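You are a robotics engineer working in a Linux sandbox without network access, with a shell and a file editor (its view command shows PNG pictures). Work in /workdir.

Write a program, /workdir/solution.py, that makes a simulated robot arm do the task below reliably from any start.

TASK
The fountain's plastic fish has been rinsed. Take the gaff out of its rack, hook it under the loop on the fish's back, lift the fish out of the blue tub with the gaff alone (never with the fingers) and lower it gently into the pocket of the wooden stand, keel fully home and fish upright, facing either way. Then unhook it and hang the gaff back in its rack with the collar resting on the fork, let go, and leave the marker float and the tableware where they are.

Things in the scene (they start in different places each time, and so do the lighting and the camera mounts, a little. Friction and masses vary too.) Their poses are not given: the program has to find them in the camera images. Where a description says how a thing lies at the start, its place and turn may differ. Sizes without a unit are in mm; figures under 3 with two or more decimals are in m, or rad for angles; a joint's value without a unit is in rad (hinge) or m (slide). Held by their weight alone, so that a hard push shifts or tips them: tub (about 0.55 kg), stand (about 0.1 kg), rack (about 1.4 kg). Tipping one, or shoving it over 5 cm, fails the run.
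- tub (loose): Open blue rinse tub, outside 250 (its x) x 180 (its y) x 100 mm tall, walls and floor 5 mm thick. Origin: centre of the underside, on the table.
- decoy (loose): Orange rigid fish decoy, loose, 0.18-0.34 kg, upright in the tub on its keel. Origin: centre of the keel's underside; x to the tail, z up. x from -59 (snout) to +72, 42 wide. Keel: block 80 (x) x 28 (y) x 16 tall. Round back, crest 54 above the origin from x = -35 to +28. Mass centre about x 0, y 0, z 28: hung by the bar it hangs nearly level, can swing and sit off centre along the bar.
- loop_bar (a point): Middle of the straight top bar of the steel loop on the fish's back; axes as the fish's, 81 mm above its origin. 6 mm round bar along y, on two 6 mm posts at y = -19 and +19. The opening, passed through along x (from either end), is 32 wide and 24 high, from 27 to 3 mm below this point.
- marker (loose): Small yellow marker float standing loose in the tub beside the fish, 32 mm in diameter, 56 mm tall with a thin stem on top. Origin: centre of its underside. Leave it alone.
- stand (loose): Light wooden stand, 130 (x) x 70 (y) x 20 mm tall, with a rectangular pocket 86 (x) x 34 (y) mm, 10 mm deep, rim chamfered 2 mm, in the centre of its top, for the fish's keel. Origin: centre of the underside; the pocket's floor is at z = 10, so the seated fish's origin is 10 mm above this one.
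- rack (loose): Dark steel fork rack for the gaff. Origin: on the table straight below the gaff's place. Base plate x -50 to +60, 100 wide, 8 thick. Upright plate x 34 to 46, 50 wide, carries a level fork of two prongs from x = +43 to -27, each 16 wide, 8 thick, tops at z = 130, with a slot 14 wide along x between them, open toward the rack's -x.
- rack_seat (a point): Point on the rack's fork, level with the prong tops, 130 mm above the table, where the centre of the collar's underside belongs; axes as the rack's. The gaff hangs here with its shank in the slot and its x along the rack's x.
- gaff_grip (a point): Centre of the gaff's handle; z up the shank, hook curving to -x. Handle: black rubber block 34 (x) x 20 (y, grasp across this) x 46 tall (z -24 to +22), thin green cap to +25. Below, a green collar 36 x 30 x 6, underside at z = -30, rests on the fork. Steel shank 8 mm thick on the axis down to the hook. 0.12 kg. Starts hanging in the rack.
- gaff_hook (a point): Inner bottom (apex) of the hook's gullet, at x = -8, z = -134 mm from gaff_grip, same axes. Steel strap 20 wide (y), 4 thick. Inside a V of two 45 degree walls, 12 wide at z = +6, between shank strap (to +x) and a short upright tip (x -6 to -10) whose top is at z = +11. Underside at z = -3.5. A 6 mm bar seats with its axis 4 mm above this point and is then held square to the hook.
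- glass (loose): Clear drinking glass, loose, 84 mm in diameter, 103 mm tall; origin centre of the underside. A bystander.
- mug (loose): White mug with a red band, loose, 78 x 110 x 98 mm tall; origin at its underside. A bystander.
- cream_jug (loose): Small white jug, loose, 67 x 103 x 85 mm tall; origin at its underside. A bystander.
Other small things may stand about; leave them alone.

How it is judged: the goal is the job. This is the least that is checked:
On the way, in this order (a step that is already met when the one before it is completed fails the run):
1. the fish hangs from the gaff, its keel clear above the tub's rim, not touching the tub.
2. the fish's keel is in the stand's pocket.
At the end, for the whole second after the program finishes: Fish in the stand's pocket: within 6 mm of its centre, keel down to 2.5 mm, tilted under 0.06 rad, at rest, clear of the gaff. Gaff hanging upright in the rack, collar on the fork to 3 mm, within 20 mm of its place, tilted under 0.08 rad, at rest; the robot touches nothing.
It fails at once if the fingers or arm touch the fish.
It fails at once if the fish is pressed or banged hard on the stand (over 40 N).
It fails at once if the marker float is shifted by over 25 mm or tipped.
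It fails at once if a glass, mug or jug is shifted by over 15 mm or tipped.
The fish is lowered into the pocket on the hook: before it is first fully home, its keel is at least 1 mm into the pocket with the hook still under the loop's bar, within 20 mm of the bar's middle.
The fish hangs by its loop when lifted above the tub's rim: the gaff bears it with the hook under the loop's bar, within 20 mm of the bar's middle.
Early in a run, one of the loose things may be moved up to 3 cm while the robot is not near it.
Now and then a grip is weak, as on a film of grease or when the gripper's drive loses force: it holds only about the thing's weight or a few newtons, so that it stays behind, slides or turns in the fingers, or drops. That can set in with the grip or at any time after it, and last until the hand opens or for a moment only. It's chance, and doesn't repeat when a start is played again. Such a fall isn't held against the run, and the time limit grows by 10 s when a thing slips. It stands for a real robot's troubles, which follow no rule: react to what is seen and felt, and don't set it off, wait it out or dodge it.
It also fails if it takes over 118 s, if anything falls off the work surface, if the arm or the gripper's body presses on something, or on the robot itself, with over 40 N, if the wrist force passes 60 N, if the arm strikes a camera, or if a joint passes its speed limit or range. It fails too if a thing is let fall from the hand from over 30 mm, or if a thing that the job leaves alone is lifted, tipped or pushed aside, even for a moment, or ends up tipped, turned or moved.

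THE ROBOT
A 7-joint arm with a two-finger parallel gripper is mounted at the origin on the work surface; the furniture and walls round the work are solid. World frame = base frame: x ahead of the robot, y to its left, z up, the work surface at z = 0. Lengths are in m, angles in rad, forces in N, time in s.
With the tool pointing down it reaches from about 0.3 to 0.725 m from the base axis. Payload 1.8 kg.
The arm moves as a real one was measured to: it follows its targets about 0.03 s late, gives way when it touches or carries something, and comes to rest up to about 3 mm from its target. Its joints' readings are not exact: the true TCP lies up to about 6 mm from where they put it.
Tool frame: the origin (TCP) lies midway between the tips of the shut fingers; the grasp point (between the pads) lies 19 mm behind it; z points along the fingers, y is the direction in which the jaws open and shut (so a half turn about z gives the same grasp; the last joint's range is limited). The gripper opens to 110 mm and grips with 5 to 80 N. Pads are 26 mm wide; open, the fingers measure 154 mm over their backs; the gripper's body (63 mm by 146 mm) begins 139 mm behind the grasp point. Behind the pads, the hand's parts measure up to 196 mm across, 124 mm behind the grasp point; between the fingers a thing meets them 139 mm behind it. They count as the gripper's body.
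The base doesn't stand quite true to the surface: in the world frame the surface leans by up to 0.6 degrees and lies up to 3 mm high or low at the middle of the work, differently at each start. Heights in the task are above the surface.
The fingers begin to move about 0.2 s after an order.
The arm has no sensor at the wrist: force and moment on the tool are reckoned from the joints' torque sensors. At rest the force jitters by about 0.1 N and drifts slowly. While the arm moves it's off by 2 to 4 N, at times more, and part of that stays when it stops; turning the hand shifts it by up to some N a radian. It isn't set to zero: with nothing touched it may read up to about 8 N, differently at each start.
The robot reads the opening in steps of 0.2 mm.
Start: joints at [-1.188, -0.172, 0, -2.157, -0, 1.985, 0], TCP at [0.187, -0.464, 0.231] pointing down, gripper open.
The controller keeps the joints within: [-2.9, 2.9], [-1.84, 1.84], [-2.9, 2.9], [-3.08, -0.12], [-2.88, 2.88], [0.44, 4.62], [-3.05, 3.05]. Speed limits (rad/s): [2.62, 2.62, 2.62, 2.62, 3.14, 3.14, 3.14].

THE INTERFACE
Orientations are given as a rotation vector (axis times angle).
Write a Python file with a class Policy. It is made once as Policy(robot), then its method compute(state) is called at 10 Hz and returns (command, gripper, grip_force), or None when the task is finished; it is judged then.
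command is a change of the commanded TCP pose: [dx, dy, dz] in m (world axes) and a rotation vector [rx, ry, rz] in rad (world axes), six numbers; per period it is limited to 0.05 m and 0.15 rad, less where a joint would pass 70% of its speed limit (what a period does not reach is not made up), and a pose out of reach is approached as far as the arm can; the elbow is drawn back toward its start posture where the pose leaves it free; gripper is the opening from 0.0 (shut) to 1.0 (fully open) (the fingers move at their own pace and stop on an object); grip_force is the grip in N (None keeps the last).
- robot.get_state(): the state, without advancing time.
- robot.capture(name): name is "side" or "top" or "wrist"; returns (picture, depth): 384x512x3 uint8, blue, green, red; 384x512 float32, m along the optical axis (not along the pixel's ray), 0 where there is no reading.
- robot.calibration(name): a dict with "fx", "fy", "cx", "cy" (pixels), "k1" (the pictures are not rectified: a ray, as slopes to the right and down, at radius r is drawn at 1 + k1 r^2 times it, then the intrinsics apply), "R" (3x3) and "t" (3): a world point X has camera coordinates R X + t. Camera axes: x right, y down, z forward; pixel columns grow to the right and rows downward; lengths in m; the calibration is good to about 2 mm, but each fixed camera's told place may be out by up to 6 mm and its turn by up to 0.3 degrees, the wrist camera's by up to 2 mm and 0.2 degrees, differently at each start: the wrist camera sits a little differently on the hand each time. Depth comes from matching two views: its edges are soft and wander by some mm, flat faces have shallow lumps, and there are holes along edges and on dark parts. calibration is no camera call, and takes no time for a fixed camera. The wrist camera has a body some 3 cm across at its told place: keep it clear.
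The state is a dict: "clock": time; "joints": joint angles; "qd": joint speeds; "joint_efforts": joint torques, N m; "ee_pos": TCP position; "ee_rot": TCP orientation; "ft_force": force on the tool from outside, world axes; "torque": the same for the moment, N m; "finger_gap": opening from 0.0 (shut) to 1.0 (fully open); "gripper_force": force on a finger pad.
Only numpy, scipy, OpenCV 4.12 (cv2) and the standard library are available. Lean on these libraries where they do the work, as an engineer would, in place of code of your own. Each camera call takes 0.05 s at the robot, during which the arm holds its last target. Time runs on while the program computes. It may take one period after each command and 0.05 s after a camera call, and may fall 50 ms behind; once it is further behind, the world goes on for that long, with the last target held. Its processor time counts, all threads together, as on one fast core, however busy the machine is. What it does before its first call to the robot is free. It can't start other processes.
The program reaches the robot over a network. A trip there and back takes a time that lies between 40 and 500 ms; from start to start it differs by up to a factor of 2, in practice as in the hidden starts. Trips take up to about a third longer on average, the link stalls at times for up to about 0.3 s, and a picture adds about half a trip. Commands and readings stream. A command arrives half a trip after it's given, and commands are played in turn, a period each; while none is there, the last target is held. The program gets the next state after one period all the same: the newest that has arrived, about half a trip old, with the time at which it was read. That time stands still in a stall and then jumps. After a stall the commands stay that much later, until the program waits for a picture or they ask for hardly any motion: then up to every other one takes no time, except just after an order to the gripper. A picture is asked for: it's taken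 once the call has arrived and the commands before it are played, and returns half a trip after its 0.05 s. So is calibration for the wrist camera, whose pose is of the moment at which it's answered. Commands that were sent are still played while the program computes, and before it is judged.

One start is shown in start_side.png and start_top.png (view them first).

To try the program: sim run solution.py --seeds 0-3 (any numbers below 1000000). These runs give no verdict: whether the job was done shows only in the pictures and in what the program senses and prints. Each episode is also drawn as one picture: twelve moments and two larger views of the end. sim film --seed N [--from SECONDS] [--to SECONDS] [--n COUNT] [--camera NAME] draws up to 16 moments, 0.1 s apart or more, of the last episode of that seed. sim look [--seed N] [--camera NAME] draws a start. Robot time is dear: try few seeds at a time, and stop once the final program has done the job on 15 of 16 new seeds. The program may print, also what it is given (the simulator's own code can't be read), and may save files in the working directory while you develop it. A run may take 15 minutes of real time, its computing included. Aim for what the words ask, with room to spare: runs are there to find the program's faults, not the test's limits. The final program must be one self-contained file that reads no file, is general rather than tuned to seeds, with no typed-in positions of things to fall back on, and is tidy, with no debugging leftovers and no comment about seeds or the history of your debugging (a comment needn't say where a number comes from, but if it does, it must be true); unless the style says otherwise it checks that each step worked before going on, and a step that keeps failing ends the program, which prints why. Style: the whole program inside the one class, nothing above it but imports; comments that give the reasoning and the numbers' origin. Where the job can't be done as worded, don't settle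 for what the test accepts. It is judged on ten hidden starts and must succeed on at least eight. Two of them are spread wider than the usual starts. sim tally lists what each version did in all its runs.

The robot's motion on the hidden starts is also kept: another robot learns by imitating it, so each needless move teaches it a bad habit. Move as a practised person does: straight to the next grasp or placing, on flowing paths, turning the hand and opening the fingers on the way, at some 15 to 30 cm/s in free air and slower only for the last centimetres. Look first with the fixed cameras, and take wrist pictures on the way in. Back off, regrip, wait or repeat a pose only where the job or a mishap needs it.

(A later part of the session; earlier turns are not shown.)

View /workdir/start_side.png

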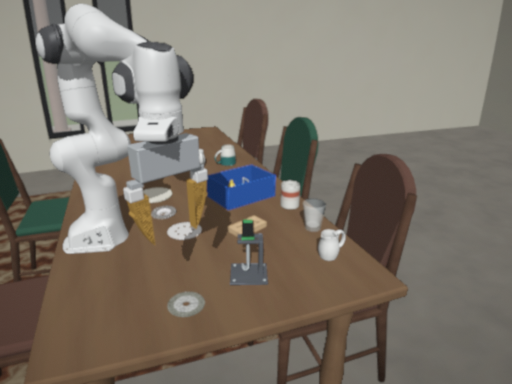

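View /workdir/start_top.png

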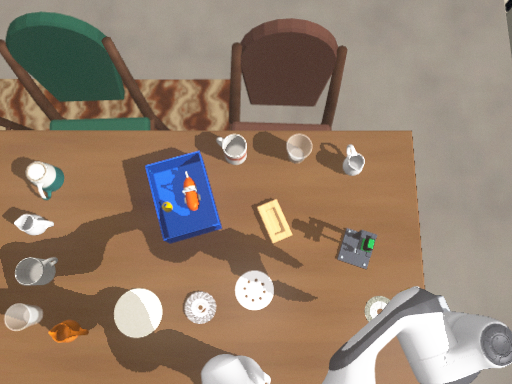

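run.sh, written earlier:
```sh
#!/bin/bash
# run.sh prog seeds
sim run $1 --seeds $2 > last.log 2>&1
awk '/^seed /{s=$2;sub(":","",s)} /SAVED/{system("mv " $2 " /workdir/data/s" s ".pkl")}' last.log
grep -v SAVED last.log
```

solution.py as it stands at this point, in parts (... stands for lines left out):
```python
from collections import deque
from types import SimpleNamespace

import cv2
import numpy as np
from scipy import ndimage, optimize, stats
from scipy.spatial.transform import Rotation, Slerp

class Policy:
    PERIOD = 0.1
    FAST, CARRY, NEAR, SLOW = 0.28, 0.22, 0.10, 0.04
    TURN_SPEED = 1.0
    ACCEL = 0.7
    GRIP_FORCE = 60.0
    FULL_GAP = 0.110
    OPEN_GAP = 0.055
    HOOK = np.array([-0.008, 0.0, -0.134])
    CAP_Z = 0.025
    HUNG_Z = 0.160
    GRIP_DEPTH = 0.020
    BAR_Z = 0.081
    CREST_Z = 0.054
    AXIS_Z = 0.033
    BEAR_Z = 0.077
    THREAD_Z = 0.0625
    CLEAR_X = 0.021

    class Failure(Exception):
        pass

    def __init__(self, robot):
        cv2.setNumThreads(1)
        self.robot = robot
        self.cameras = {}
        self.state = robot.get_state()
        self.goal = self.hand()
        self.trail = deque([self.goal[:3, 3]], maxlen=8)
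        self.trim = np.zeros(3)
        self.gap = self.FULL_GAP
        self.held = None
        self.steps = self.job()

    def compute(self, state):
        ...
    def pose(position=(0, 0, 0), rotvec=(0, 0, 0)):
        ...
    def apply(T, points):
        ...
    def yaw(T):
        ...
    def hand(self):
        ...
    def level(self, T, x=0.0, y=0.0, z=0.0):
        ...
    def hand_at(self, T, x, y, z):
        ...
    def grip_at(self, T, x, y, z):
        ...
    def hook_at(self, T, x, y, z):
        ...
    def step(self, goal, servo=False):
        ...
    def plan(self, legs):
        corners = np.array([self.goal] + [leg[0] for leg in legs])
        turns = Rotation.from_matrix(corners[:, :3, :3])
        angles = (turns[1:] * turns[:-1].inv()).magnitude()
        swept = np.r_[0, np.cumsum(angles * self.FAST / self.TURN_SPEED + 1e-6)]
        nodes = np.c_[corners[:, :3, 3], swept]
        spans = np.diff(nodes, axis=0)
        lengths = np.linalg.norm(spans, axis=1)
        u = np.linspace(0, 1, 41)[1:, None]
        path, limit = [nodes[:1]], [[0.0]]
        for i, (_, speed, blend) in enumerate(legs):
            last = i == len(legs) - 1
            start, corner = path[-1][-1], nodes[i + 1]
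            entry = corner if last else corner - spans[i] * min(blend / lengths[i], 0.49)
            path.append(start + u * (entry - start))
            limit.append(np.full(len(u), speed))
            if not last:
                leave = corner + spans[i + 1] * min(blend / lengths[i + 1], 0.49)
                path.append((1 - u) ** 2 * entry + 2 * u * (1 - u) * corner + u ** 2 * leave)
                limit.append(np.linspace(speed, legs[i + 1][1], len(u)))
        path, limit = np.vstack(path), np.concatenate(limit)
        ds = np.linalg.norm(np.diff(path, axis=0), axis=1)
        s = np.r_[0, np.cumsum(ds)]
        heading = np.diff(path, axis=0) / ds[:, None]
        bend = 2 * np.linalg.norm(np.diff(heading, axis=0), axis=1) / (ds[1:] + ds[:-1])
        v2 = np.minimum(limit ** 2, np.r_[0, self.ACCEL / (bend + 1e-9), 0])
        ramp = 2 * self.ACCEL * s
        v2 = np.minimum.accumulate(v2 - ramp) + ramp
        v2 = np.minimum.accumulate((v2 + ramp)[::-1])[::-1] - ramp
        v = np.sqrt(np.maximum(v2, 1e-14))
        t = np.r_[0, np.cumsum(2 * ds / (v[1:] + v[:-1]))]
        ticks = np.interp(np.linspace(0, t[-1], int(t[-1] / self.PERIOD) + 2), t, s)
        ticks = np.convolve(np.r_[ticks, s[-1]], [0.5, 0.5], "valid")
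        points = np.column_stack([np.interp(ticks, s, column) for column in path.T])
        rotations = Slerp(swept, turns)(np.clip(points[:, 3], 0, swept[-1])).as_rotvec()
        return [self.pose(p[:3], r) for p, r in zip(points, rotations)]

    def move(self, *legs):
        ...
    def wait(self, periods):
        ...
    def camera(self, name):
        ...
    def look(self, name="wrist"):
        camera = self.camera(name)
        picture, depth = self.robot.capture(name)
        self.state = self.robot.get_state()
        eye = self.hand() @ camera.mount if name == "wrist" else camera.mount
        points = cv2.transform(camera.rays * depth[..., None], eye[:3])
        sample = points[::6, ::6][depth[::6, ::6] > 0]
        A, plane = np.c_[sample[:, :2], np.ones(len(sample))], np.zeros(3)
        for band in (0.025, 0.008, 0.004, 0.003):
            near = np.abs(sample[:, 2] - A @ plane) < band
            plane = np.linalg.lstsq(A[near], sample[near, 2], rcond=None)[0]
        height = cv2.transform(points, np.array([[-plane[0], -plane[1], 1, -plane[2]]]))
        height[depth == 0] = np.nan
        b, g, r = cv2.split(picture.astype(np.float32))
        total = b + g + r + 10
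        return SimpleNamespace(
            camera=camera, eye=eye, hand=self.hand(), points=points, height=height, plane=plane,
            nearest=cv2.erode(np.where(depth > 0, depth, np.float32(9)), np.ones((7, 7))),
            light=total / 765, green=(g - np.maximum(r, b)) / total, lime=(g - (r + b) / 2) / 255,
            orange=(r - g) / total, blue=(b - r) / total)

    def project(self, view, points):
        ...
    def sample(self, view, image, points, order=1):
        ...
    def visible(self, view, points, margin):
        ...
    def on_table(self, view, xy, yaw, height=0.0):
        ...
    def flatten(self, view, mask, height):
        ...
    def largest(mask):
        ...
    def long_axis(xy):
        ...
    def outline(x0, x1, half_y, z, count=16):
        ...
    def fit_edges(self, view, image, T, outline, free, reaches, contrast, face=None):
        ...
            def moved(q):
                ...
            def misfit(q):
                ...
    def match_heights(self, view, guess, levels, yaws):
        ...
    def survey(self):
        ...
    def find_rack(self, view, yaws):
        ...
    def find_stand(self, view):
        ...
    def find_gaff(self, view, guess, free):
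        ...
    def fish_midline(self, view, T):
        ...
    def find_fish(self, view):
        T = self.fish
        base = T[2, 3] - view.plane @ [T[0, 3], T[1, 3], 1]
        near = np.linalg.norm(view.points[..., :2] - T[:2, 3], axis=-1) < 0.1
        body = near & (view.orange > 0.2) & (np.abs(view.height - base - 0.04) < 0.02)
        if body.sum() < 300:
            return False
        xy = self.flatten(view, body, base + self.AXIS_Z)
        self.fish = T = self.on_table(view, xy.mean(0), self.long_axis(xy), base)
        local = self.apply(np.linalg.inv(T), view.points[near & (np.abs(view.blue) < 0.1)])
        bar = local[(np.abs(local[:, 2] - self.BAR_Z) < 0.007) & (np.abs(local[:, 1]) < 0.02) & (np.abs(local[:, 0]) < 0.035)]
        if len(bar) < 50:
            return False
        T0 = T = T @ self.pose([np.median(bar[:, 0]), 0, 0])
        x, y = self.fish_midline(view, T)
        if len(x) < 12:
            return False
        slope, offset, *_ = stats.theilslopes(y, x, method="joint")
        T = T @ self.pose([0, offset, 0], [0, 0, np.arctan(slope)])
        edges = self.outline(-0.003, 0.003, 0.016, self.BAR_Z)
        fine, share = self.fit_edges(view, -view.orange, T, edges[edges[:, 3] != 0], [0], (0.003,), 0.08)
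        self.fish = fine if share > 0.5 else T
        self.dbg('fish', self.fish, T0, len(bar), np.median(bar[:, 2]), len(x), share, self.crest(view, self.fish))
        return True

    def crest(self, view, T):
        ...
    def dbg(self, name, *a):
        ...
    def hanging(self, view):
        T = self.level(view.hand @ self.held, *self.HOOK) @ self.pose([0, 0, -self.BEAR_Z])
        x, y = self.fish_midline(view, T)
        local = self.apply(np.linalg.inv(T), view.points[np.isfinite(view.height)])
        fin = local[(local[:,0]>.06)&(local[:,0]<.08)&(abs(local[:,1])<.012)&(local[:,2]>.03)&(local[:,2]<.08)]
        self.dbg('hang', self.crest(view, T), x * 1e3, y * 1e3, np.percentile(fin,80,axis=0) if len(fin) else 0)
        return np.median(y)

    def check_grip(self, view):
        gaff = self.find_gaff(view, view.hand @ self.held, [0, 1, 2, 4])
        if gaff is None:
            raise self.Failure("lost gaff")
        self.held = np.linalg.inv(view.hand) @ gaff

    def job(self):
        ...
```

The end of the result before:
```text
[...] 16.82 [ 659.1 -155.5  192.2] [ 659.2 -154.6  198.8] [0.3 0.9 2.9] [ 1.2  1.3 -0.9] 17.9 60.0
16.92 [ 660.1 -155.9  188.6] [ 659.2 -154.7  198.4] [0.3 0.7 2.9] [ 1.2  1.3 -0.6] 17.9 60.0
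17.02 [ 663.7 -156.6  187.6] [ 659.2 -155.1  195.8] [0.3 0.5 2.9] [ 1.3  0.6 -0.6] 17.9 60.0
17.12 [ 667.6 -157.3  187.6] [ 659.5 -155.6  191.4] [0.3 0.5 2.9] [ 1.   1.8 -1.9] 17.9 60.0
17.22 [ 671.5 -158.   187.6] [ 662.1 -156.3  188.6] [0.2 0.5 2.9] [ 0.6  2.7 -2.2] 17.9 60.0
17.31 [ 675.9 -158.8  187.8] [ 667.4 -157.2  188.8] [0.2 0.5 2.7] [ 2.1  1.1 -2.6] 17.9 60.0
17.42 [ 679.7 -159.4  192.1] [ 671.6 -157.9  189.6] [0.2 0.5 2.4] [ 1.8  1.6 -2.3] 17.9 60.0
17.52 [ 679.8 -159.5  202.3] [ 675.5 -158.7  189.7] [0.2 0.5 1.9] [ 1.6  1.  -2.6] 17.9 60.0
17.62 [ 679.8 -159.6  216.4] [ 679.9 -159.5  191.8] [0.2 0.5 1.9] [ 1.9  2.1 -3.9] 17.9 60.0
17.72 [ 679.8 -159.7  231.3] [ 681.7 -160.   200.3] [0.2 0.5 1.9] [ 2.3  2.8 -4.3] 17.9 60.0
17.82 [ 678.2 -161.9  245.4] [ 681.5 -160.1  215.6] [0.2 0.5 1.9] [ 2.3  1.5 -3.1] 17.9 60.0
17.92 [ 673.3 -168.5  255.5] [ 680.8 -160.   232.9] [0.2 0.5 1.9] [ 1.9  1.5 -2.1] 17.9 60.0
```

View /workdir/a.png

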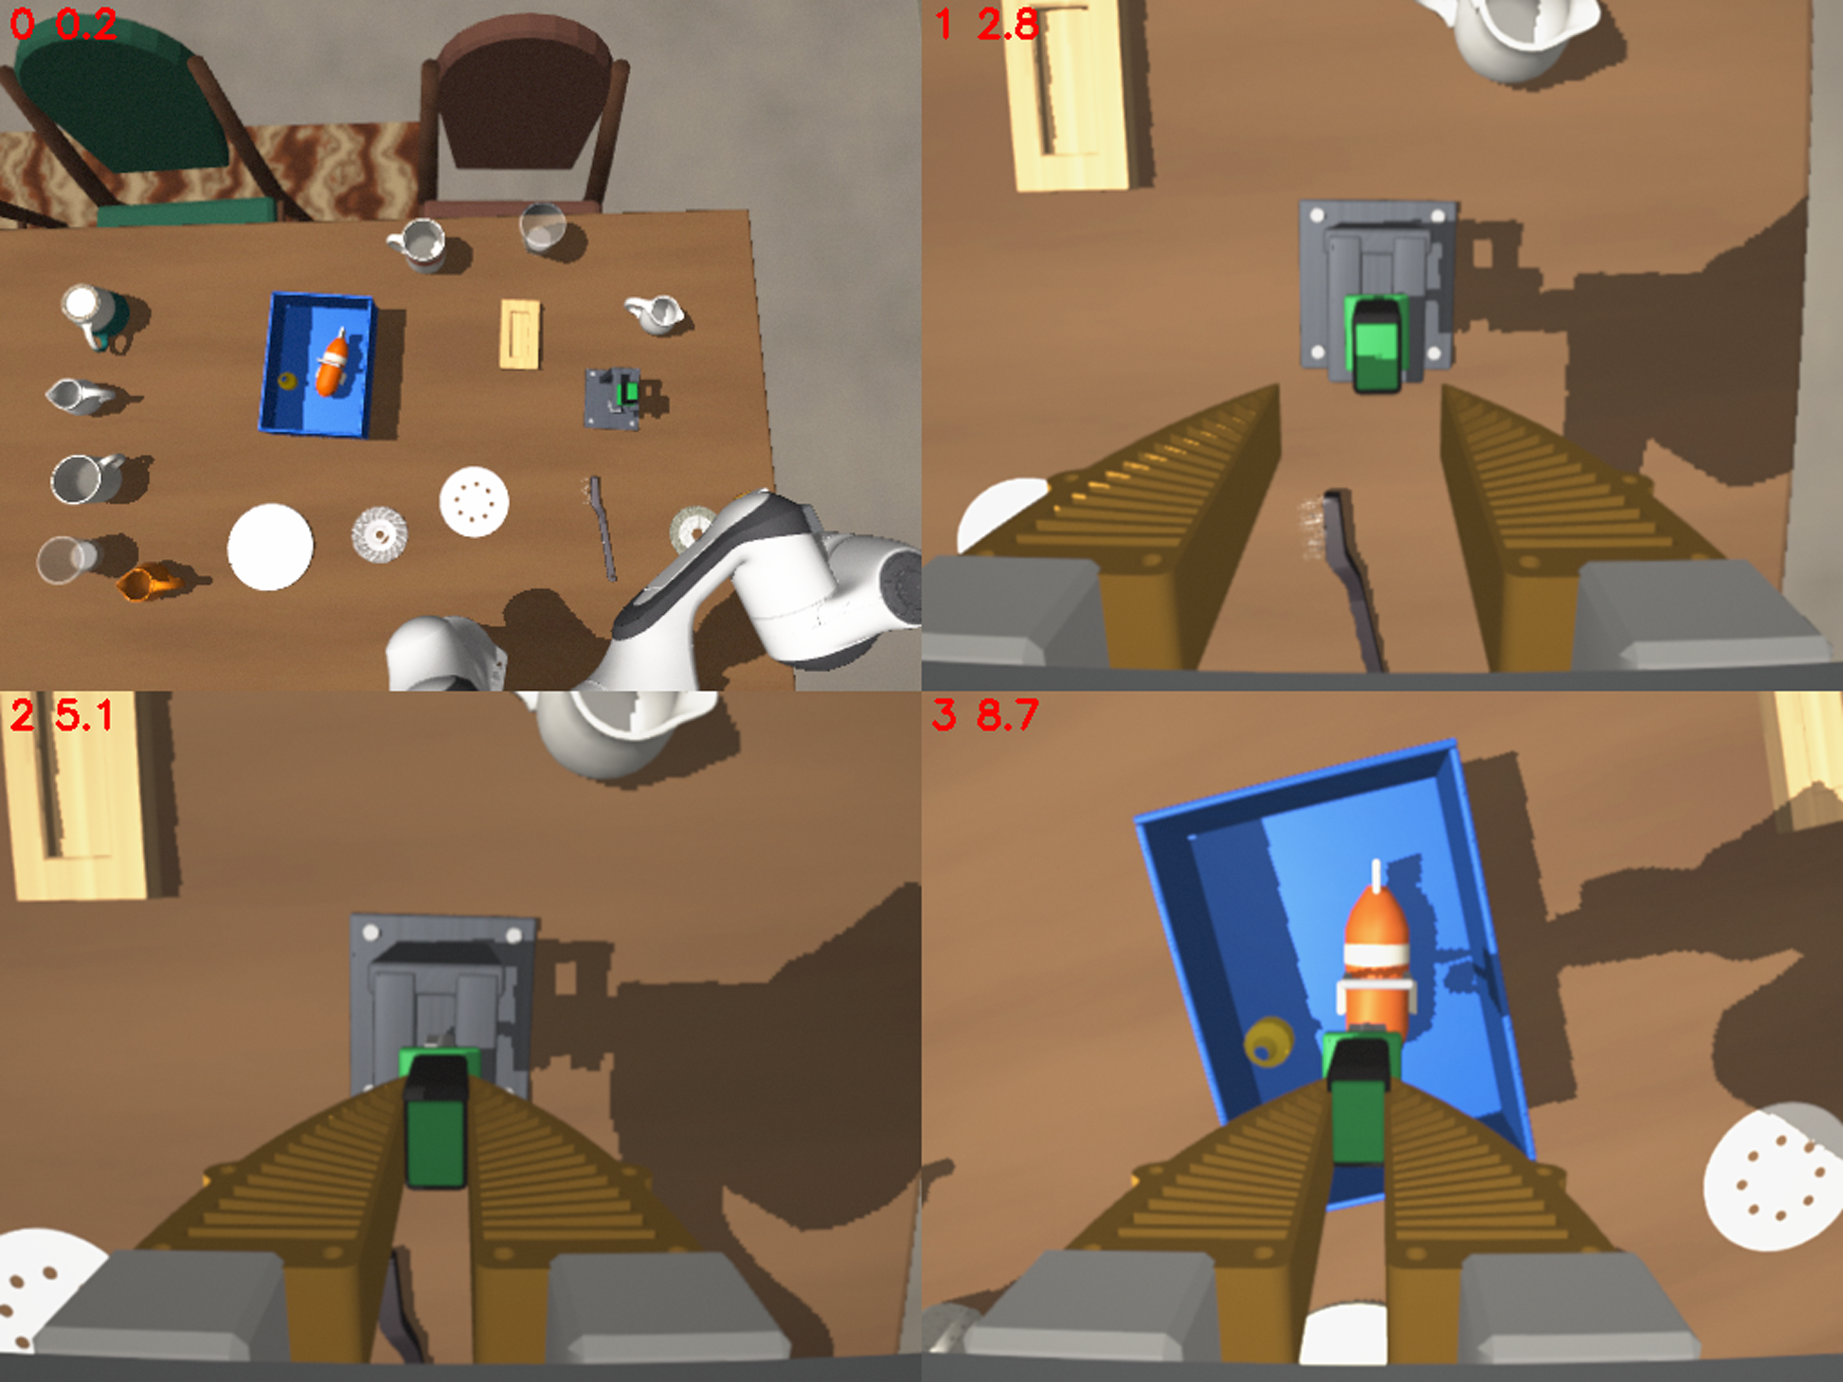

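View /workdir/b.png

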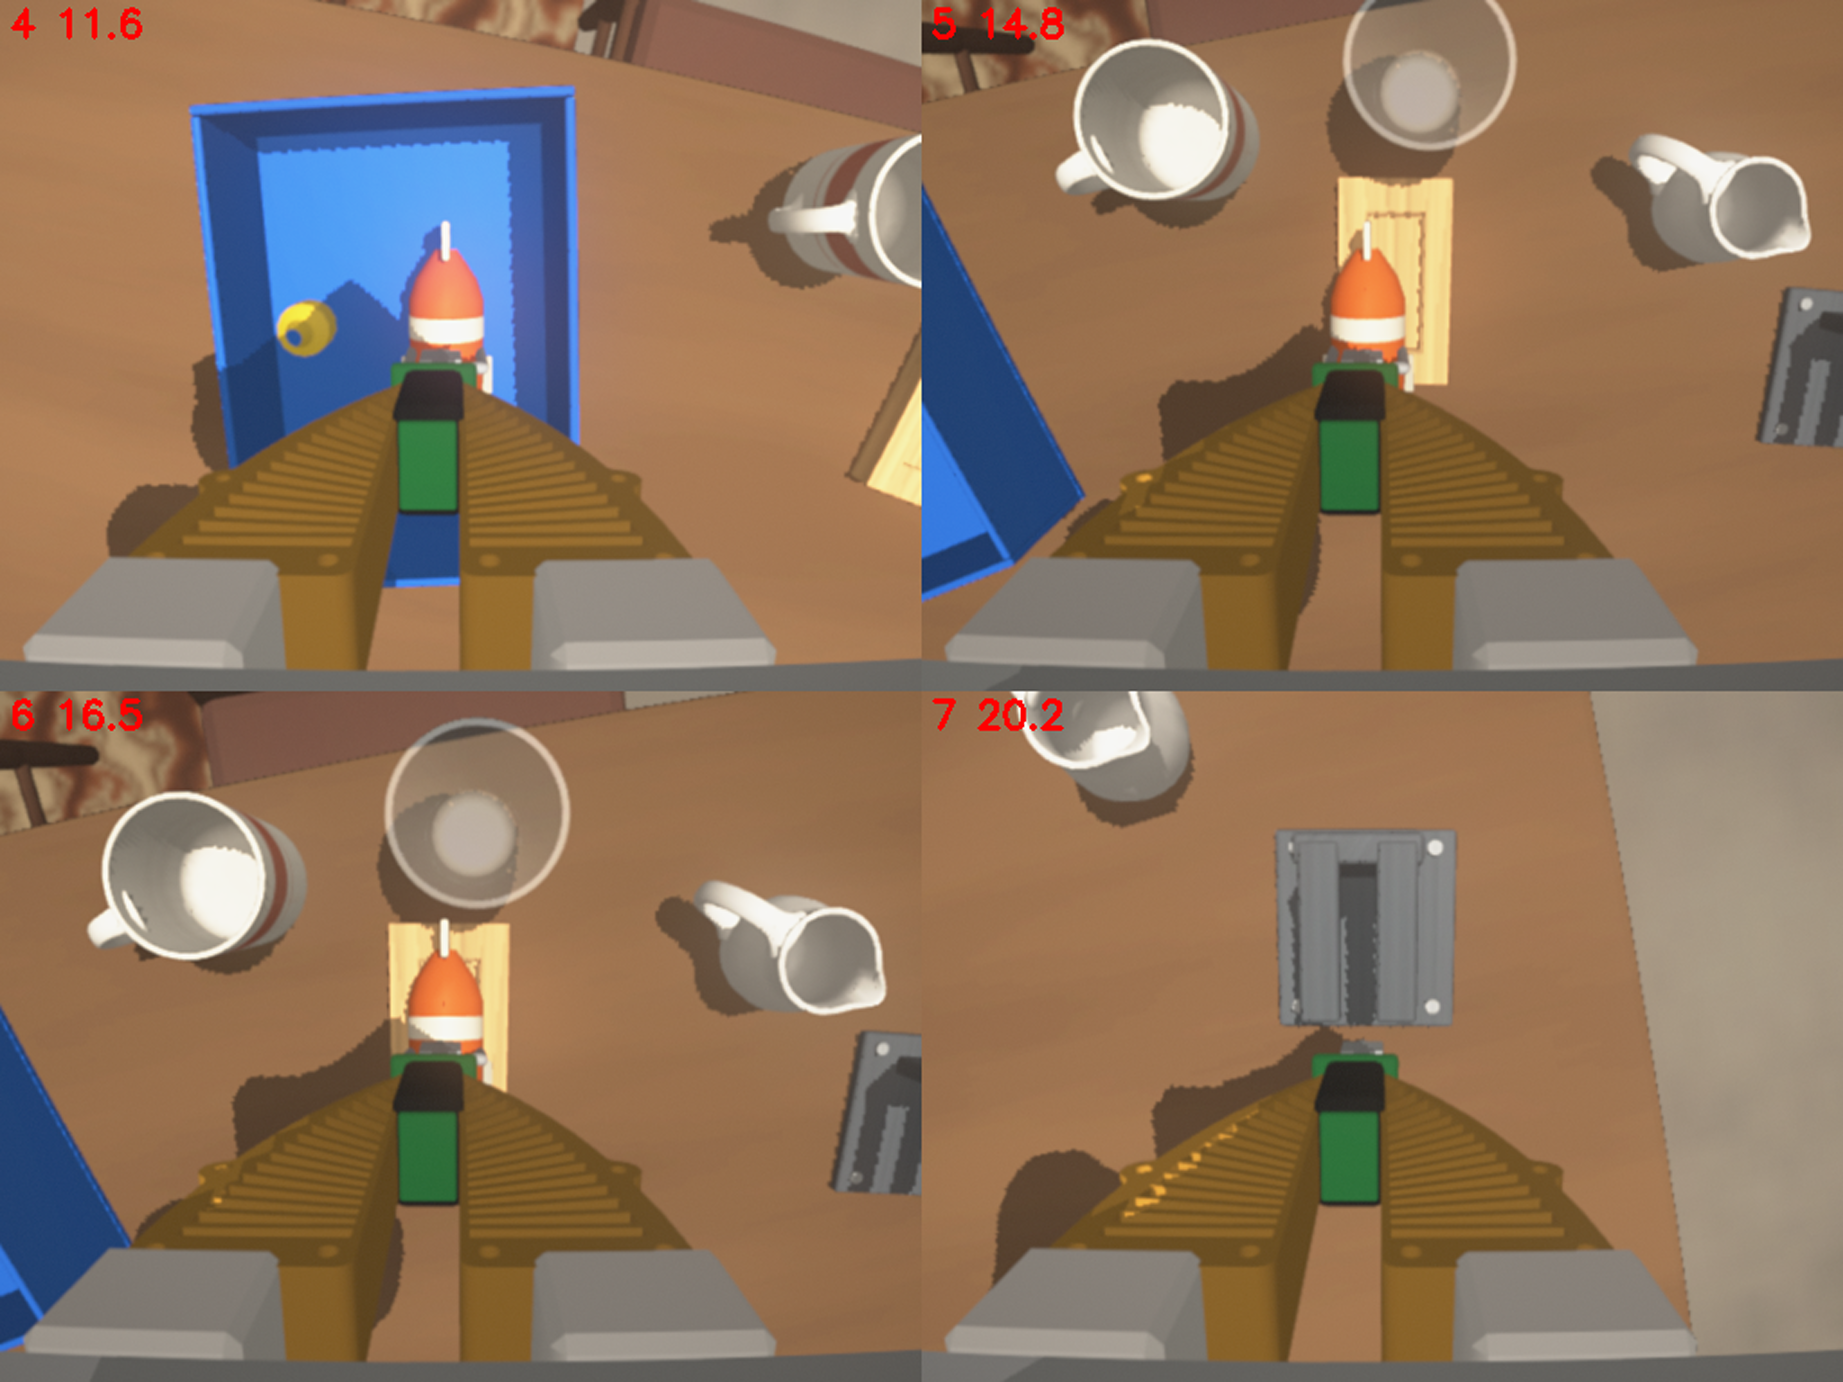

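```bash
cd /workdir; python3 - <<'E'
import re
s=open('solution.py').read()
def sub(name,new):
    global s
    m=re.search(r'    def %s\(.*?(?=\n    (def |@|# --)|\Z)'%name,s,re.S)
    s=s[:m.start()]+new.lstrip('\n')+s[m.end():]
s=s.replace("from collections import deque\n","")
s=s.replace('''        self.trail = deque([self.goal[:3, 3]], maxlen=8)
        self.trim = np.zeros(3)
''','''        self.carrying = self.seated = False
''')
s=s.replace('''    def __init__(''','''    class Mishap(Exception):
        pass

    def __init__(''')
sub('step','''
    def step(self, goal):
        shift = goal[:3, 3] - self.goal[:3, 3]
        turn = Rotation.from_matrix(goal[:3, :3] @ self.goal[:3, :3].T).as_rotvec()
        self.goal = goal
        return np.r_[shift, turn], self.gap / self.FULL_GAP, self.GRIP_FORCE
''')
sub('move','''
    def move(self, *legs, feel=True):
        force = self.state["ft_force"]
        for goal in self.plan(legs):
            yield self.step(goal)
            if feel and np.linalg.norm(self.state["ft_force"]) > np.linalg.norm(force) + 15:
                raise self.Mishap("the hand met something")
            if feel and self.held is not None and (self.opening() < self.firm_gap - 0.0005 or self.state["gripper_force"] < self.pad_force / 2):
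                raise self.Mishap("the grip on the gaff gave way")

    def opening(self):
        return self.state["finger_gap"] * self.FULL_GAP
''')
sub('wait','''
    def until(self, done):
        for _ in range(25):
            yield self.step(self.goal)
            if done():
                return
        raise self.Failure("the fingers do not respond")

    def grasp(self, gaff):
        self.gap = 0.0
        yield from self.until(lambda: self.state["gripper_force"] > 2 and self.opening() < 0.021 or self.opening() < 0.005)
        self.held = np.linalg.inv(self.hand()) @ gaff
        self.firm_gap = self.FULL_GAP

    def release(self):
        self.gap, self.held = self.OPEN_GAP, None
        yield from self.until(lambda: self.opening() > 0.04)
''')
s=s.replace("v2 = np.minimum(limit ** 2, np.r_[0, self.ACCEL / (bend + 1e-9), 0])\n        ramp = 2 * self.ACCEL * s","accel = np.interp(limit, [self.SLOW, self.FAST], [0.25, self.ACCEL])\n        v2 = np.minimum(limit ** 2, accel * np.r_[0, 1 / (bend + 1e-9), 0])\n        ramp = np.r_[0, np.cumsum(2 * accel[1:] * ds)]")
s=s.replace('''        eye = self.hand() @''','''        self.goal = self.hand()
        eye = self.hand() @''')
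s=s.replace("sample = points[::6, ::6][depth[::6, ::6] > 0]","sample = points[::6, ::6][((depth > 0) & (picture[..., 2] > picture[..., 0]))[::6, ::6]]")
s=s.replace("        base = T[2, 3] - view.plane @ [T[0, 3], T[1, 3], 1]\n","")
s=s.replace("(np.abs(view.height - base - 0.04) < 0.02)\n        if body.sum() < 300:\n            return False\n","(view.height > 0.025) & (view.height < 0.09)\n        if body.sum() < 300:\n            return False\n        base = np.percentile(view.height[body], 90) - self.CREST_Z\n")
sub('hanging','''
    def fish_at_hook(self, view):
        T = self.level(view.hand @ self.held, *self.HOOK) @ self.pose([0, 0, -self.BEAR_Z])
        rise = self.crest(view, T)
        if np.isnan(rise):
            return None
        _, y = self.fish_midline(view, T @ self.pose([0, 0, rise]))
        if len(y) < 6:
            return None
        self.aside = np.median(y)
        self.fish = T @ self.pose([0, self.aside, rise])
        self.dbg('hang', rise, self.aside, len(y), self.above_table(view, self.fish))
        return self.above_table(view, self.fish)

    @staticmethod
    def above_table(view, T):
        return T[2, 3] - view.plane @ [T[0, 3], T[1, 3], 1]
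''')
s=s[:s.index("    def check_grip(")]+'''    def measure_grip(self, view):
        gaff = self.find_gaff(view, view.hand @ self.held, [0, 1, 2, 4]) if self.opening() > 0.005 else None
        if gaff is None:
            self.held = None
            raise self.Mishap("the gaff is out of the hand")
        before, self.held = self.held, np.linalg.inv(view.hand) @ gaff
        self.firm_gap, self.pad_force = min(self.firm_gap, self.opening()), self.state["gripper_force"]
        slid = np.linalg.norm((self.apply(self.held, self.HOOK) - self.apply(before, self.HOOK))[[0, 2]])
        self.doubtful |= slid > 0.005 or self.pad_force < self.GRIP_FORCE / 2

    def take_gaff(self):
        self.gap = self.OPEN_GAP
        gaff = self.hung_gaff(self.look()) if self.at_fork(self.goal) else None
        for _ in range(3):
            if gaff is None:
                yield from self.move((self.hand_at(self.rack, -0.025, 0, 0.215), self.FAST, 0))
                gaff = self.hung_gaff(self.look())
        if gaff is None:
            raise self.Failure("the gaff is not to be seen in its rack")
        legs = [] if self.at_fork(self.goal) else [(self.hand_at(gaff, 0, 0, 0.025), self.FAST, 0.02)]
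        yield from self.move(*legs, (self.hand_at(gaff, 0, 0, -self.GRIP_DEPTH), self.NEAR, 0))
        yield from self.grasp(gaff)
        self.held = self.pose(self.held[:3, 3], [np.pi, 0, 0])
        self.doubtful = False
        yield from self.move((self.pose([0, 0, 0.012]) @ self.goal, self.NEAR, 0), feel=False)
        self.measure_grip(self.look())
        if self.doubtful:
            raise self.Mishap("the gaff did not come up with the hand")

    def hung_gaff(self, view):
        if not self.find_rack(view, np.linspace(-0.3, 0.3, 7)):
            return None
        return self.find_gaff(view, self.rack @ self.pose([0, 0, self.HUNG_Z]), [0, 1, 2, 5])

    def at_fork(self, T):
        x, y, z = self.apply(np.linalg.inv(self.rack), T[:3, 3])
        return abs(x) < 0.033 and abs(y) < 0.01 and z < self.HUNG_Z + 0.032

    def clear_legs(self):
        hook = self.goal @ self.held @ self.pose(self.HOOK)
        x, y, z = self.apply(np.linalg.inv(self.fish), hook[:3, 3])
        if -0.01 < x < self.CLEAR_X - 0.003 and abs(y) < 0.02 and z < self.BAR_Z:
            return [(self.hook_at(self.fish, x, y / 2, self.THREAD_Z), self.SLOW, 0.004),
                    (self.hook_at(self.fish, self.CLEAR_X, 0, self.THREAD_Z), self.SLOW, 0.006),
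                    (self.hook_at(self.fish, self.CLEAR_X, 0, 0.135), self.CARRY, 0.035)]
        rise = self.rack[2, 3] + 0.14 - hook[2, 3]
        return [(self.pose([0, 0, rise]) @ self.goal, self.CARRY, 0.03)] if rise > 0.025 else []

    def hook_fish(self):
        if self.at_fork(self.goal @ self.held):
            legs = [(self.grip_at(self.rack, -0.052, 0, self.HUNG_Z + 0.035), 0.15, 0.015),
                    (self.hook_at(self.rack, -0.065, 0, 0.15), self.FAST, 0.05)]
        else:
            legs = self.clear_legs()
        yield from self.move(*legs, (self.hook_at(self.fish, -0.03, 0, 0.125), self.FAST, 0))
        view = self.look()
        self.measure_grip(view)
        if self.doubtful:
            raise self.Mishap("the gaff slid in the fingers")
        if not self.find_fish(view):
            raise self.Mishap("the loop of an upright fish is not to be seen")
        fish, floor = self.fish, self.above_table(view, self.fish)
        yield from self.move((self.hook_at(fish, self.CLEAR_X, 0, 0.108), self.CARRY, 0.018),
                             (self.hook_at(fish, self.CLEAR_X, 0, self.THREAD_Z), self.NEAR, 0.006),
                             (self.hook_at(fish, 0, 0, self.THREAD_Z), self.SLOW, 0.004),
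                             (self.hook_at(fish, 0, 0, self.BEAR_Z + 0.014), self.SLOW, 0))
        view = self.look()
        self.measure_grip(view)
        keel = self.fish_at_hook(view)
        self.carrying = keel is not None and keel > floor + 0.004
        if not self.carrying:
            raise self.Mishap("the fish did not come up with the hook")

    def seat_fish(self):
        legs = []
        if np.linalg.norm((self.fish - self.stand)[:2, 3]) > 0.05:
            rise = max(self.rack[2, 3] + 0.132 - self.fish[2, 3], 0.001)
            legs = [(self.hook_at(self.fish, 0, -self.aside, self.BEAR_Z + rise), self.CARRY, 0.035),
                    (self.hook_at(self.stand, -0.02, -self.aside, self.BEAR_Z + 0.13), self.CARRY, 0.05)]
        yield from self.move(*legs, (self.hook_at(self.stand, -0.008 if legs else 0, -self.aside, self.BEAR_Z + 0.048), self.CARRY, 0))
        view = self.look()
        self.measure_grip(view)
        if self.fish_at_hook(view) is None:
            raise self.Mishap("the fish is off the hook")
        if not self.find_stand(view):
            raise self.Mishap("the stand is not to be seen")
        seat = self.stand @ self.pose([0, 0, 0.01])
        yield from self.move((self.hook_at(seat, 0, -self.aside, self.BEAR_Z + 0.02), self.NEAR, 0.006),
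                             (self.hook_at(seat, 0, -self.aside, self.BEAR_Z - 0.006), 0.03, 0), feel=False)
        view = self.look()
        self.measure_grip(view)
        keel = self.fish_at_hook(view)
        self.find_stand(view)
        self.dbg('SEAT', np.linalg.inv(self.stand) @ self.fish, np.linalg.inv(seat) @ self.stand)
        self.seated = keel is not None and self.in_pocket(view)
        self.carrying = not self.seated
        if not self.seated:
            raise self.Mishap("the keel is not home in the pocket")

    def in_pocket(self, view):
        return np.linalg.norm((self.fish - self.stand)[:2, 3]) < 0.008 and self.above_table(view, self.fish) < 0.0125

    def hang_gaff(self):
        legs = []
        if not self.at_fork(self.goal @ self.held):
            if np.linalg.norm((self.goal - self.rack)[:2, 3]) > 0.09:
                legs = self.clear_legs() + [(self.hook_at(self.rack, -0.075, 0, 0.15), self.FAST, 0.04)]
            yield from self.move(*legs, (self.grip_at(self.rack, -0.055, 0, self.HUNG_Z + 0.03), self.FAST, 0))
            view = self.look()
            self.measure_grip(view)
            if not self.find_rack(view, np.linspace(-0.3, 0.3, 7)):
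                raise self.Mishap("the rack is not to be seen")
            legs = [(self.grip_at(self.rack, -0.038, 0, self.HUNG_Z + 0.02), self.NEAR, 0.005)]
        yield from self.move(*legs, (self.grip_at(self.rack, 0, 0, self.HUNG_Z + (0.008 if legs else 0.001)), 0.08, 0.006),
                             (self.grip_at(self.rack, 0, 0, self.HUNG_Z - 0.0005), self.SLOW, 0), feel=False)
        yield from self.release()

    def finish(self):
        yield from self.move((self.hand_at(self.rack, 0, 0, 0.21), self.CARRY, 0))
        gaff = self.hung_gaff(self.look())
        if gaff is None:
            raise self.Failure("the gaff is not hanging")
        self.dbg('DONE', np.linalg.inv(self.rack) @ gaff)

    def recover(self):
        if self.held is None:
            self.look()
            raise self.Failure("dropped")
        view = self.look()
        self.measure_grip(view)
        if self.carrying:
            keel = self.fish_at_hook(view)
            support = 0.02 if np.linalg.norm((self.fish - self.stand)[:2, 3]) < 0.1 else 0.005
            self.carrying = keel is not None and (keel > support + 0.003 or not self.doubtful)
        if self.doubtful and not self.carrying:
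            yield from self.hang_gaff()

    def job(self):
        self.survey()
        self.camera("wrist")
        self.dbg('top', self.rack, self.fish, self.stand)
        for attempt in range(8):
            try:
                if attempt:
                    yield from self.recover()
                if not self.seated:
                    if self.held is None:
                        yield from self.take_gaff()
                    if not self.carrying:
                        yield from self.hook_fish()
                    yield from self.seat_fish()
                if self.held is not None:
                    yield from self.hang_gaff()
                yield from self.finish()
                return
            except self.Mishap as what:
                print(f"{self.state['clock']:.1f} s: {what}")
        raise self.Failure("too many mishaps")
'''
open('solution.py','w').write(s)
d=open('dev.py').read()
d+='''    def look(s,n='wrist'):
        g=s.goal.copy(); v=super().look(n); s.robot.L['pics'][-1].update(err=(s.goal-g)[:3,3],held=s.held); return v
'''
open('dev.py','w').write(d)
E
./run.sh dev.py 2-9 | grep -v -e ' gaff \[' -e drawn
```

```text
seed 2: stopped at 0.00 s: the program stopped with an error, or used up its computing time (0.0 s)
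  peaks (forces smoothed over 0.04 s; joint_speed as a share of its limit): {'wrist_N': 0.0, 'joint_speed': 0.0}
  printed:
    Traceback (most recent call last):
      File "/workdir/dev.py", line 8, in compute
        s.robot.L['st'].append((st,s.goal.copy(),s.trim.copy(),s.gap))
                                                 ^^^^^^
    AttributeError: 'Policy' object has no attribute 'trim'
seed 3: stopped at 0.00 s: the program stopped with an error, or used up its computing time (0.0 s)
  peaks (forces smoothed over 0.04 s; joint_speed as a share of its limit): {'wrist_N': 0.0, 'joint_speed': 0.0}
  printed:
    Traceback (most recent call last):
      File "/workdir/dev.py", line 8, in compute
        s.robot.L['st'].append((st,s.goal.copy(),s.trim.copy(),s.gap))
                                                 ^^^^^^
    AttributeError: 'Policy' object has no attribute 'trim'
seed 4: stopped at 0.00 s: the program stopped with an error, or used up its computing time (0.0 s)
  peaks (forces smoothed over 0.04 s; joint_speed as a share of its limit): {'wrist_N': 0.0, 'joint_speed': 0.0}
  printed:
    Traceback (most recent call last):
      File "/workdir/dev.py", line 8, in compute
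        s.robot.L['st'].append((st,s.goal.copy(),s.trim.copy(),s.gap))
                                                 ^^^^^^
    AttributeError: 'Policy' object has no attribute 'trim'
seed 5: stopped at 0.00 s: the program stopped with an error, or used up its computing time (0.0 s)
  peaks (forces smoothed over 0.04 s; joint_speed as a share of its limit): {'wrist_N': 0.0, 'joint_speed': 0.0}
  printed:
    Traceback (most recent call last):
      File "/workdir/dev.py", line 8, in compute
        s.robot.L['st'].append((st,s.goal.copy(),s.trim.copy(),s.gap))
                                                 ^^^^^^
    AttributeError: 'Policy' object has no attribute 'trim'
seed 6: stopped at 0.00 s: the program stopped with an error, or used up its computing time (0.0 s)
  peaks (forces smoothed over 0.04 s; joint_speed as a share of its limit): {'wrist_N': 0.0, 'joint_speed': 0.0}
  printed:
    Traceback (most recent call last):
      File "/workdir/dev.py", line 8, in compute
        s.robot.L['st'].append((st,s.goal.copy(),s.trim.copy(),s.gap))
                                                 ^^^^^^
    AttributeError: 'Policy' object has no attribute 'trim'
seed 7: stopped at 0.00 s: the program stopped with an error, or used up its computing time (0.0 s)
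  peaks (forces smoothed over 0.04 s; joint_speed as a share of its limit): {'wrist_N': 0.0, 'joint_speed': 0.0}
  printed:
    Traceback (most recent call last):
      File "/workdir/dev.py", line 8, in compute
        s.robot.L['st'].append((st,s.goal.copy(),s.trim.copy(),s.gap))
                                                 ^^^^^^
    AttributeError: 'Policy' object has no attribute 'trim'
seed 8: stopped at 0.00 s: the program stopped with an error, or used up its computing time (0.0 s)
  peaks (forces smoothed over 0.04 s; joint_speed as a share of its limit): {'wrist_N': 0.0, 'joint_speed': 0.0}
  printed:
    Traceback (most recent call last):
      File "/workdir/dev.py", line 8, in compute
        s.robot.L['st'].append((st,s.goal.copy(),s.trim.copy(),s.gap))
                                                 ^^^^^^
    AttributeError: 'Policy' object has no attribute 'trim'
seed 9: stopped at 0.00 s: the program stopped with an error, or used up its computing time (0.0 s)
  peaks (forces smoothed over 0.04 s; joint_speed as a share of its limit): {'wrist_N': 0.0, 'joint_speed': 0.0}
  printed:
    Traceback (most recent call last):
      File "/workdir/dev.py", line 8, in compute
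        s.robot.L['st'].append((st,s.goal.copy(),s.trim.copy(),s.gap))
                                                 ^^^^^^
    AttributeError: 'Policy' object has no attribute 'trim'
8 run
```

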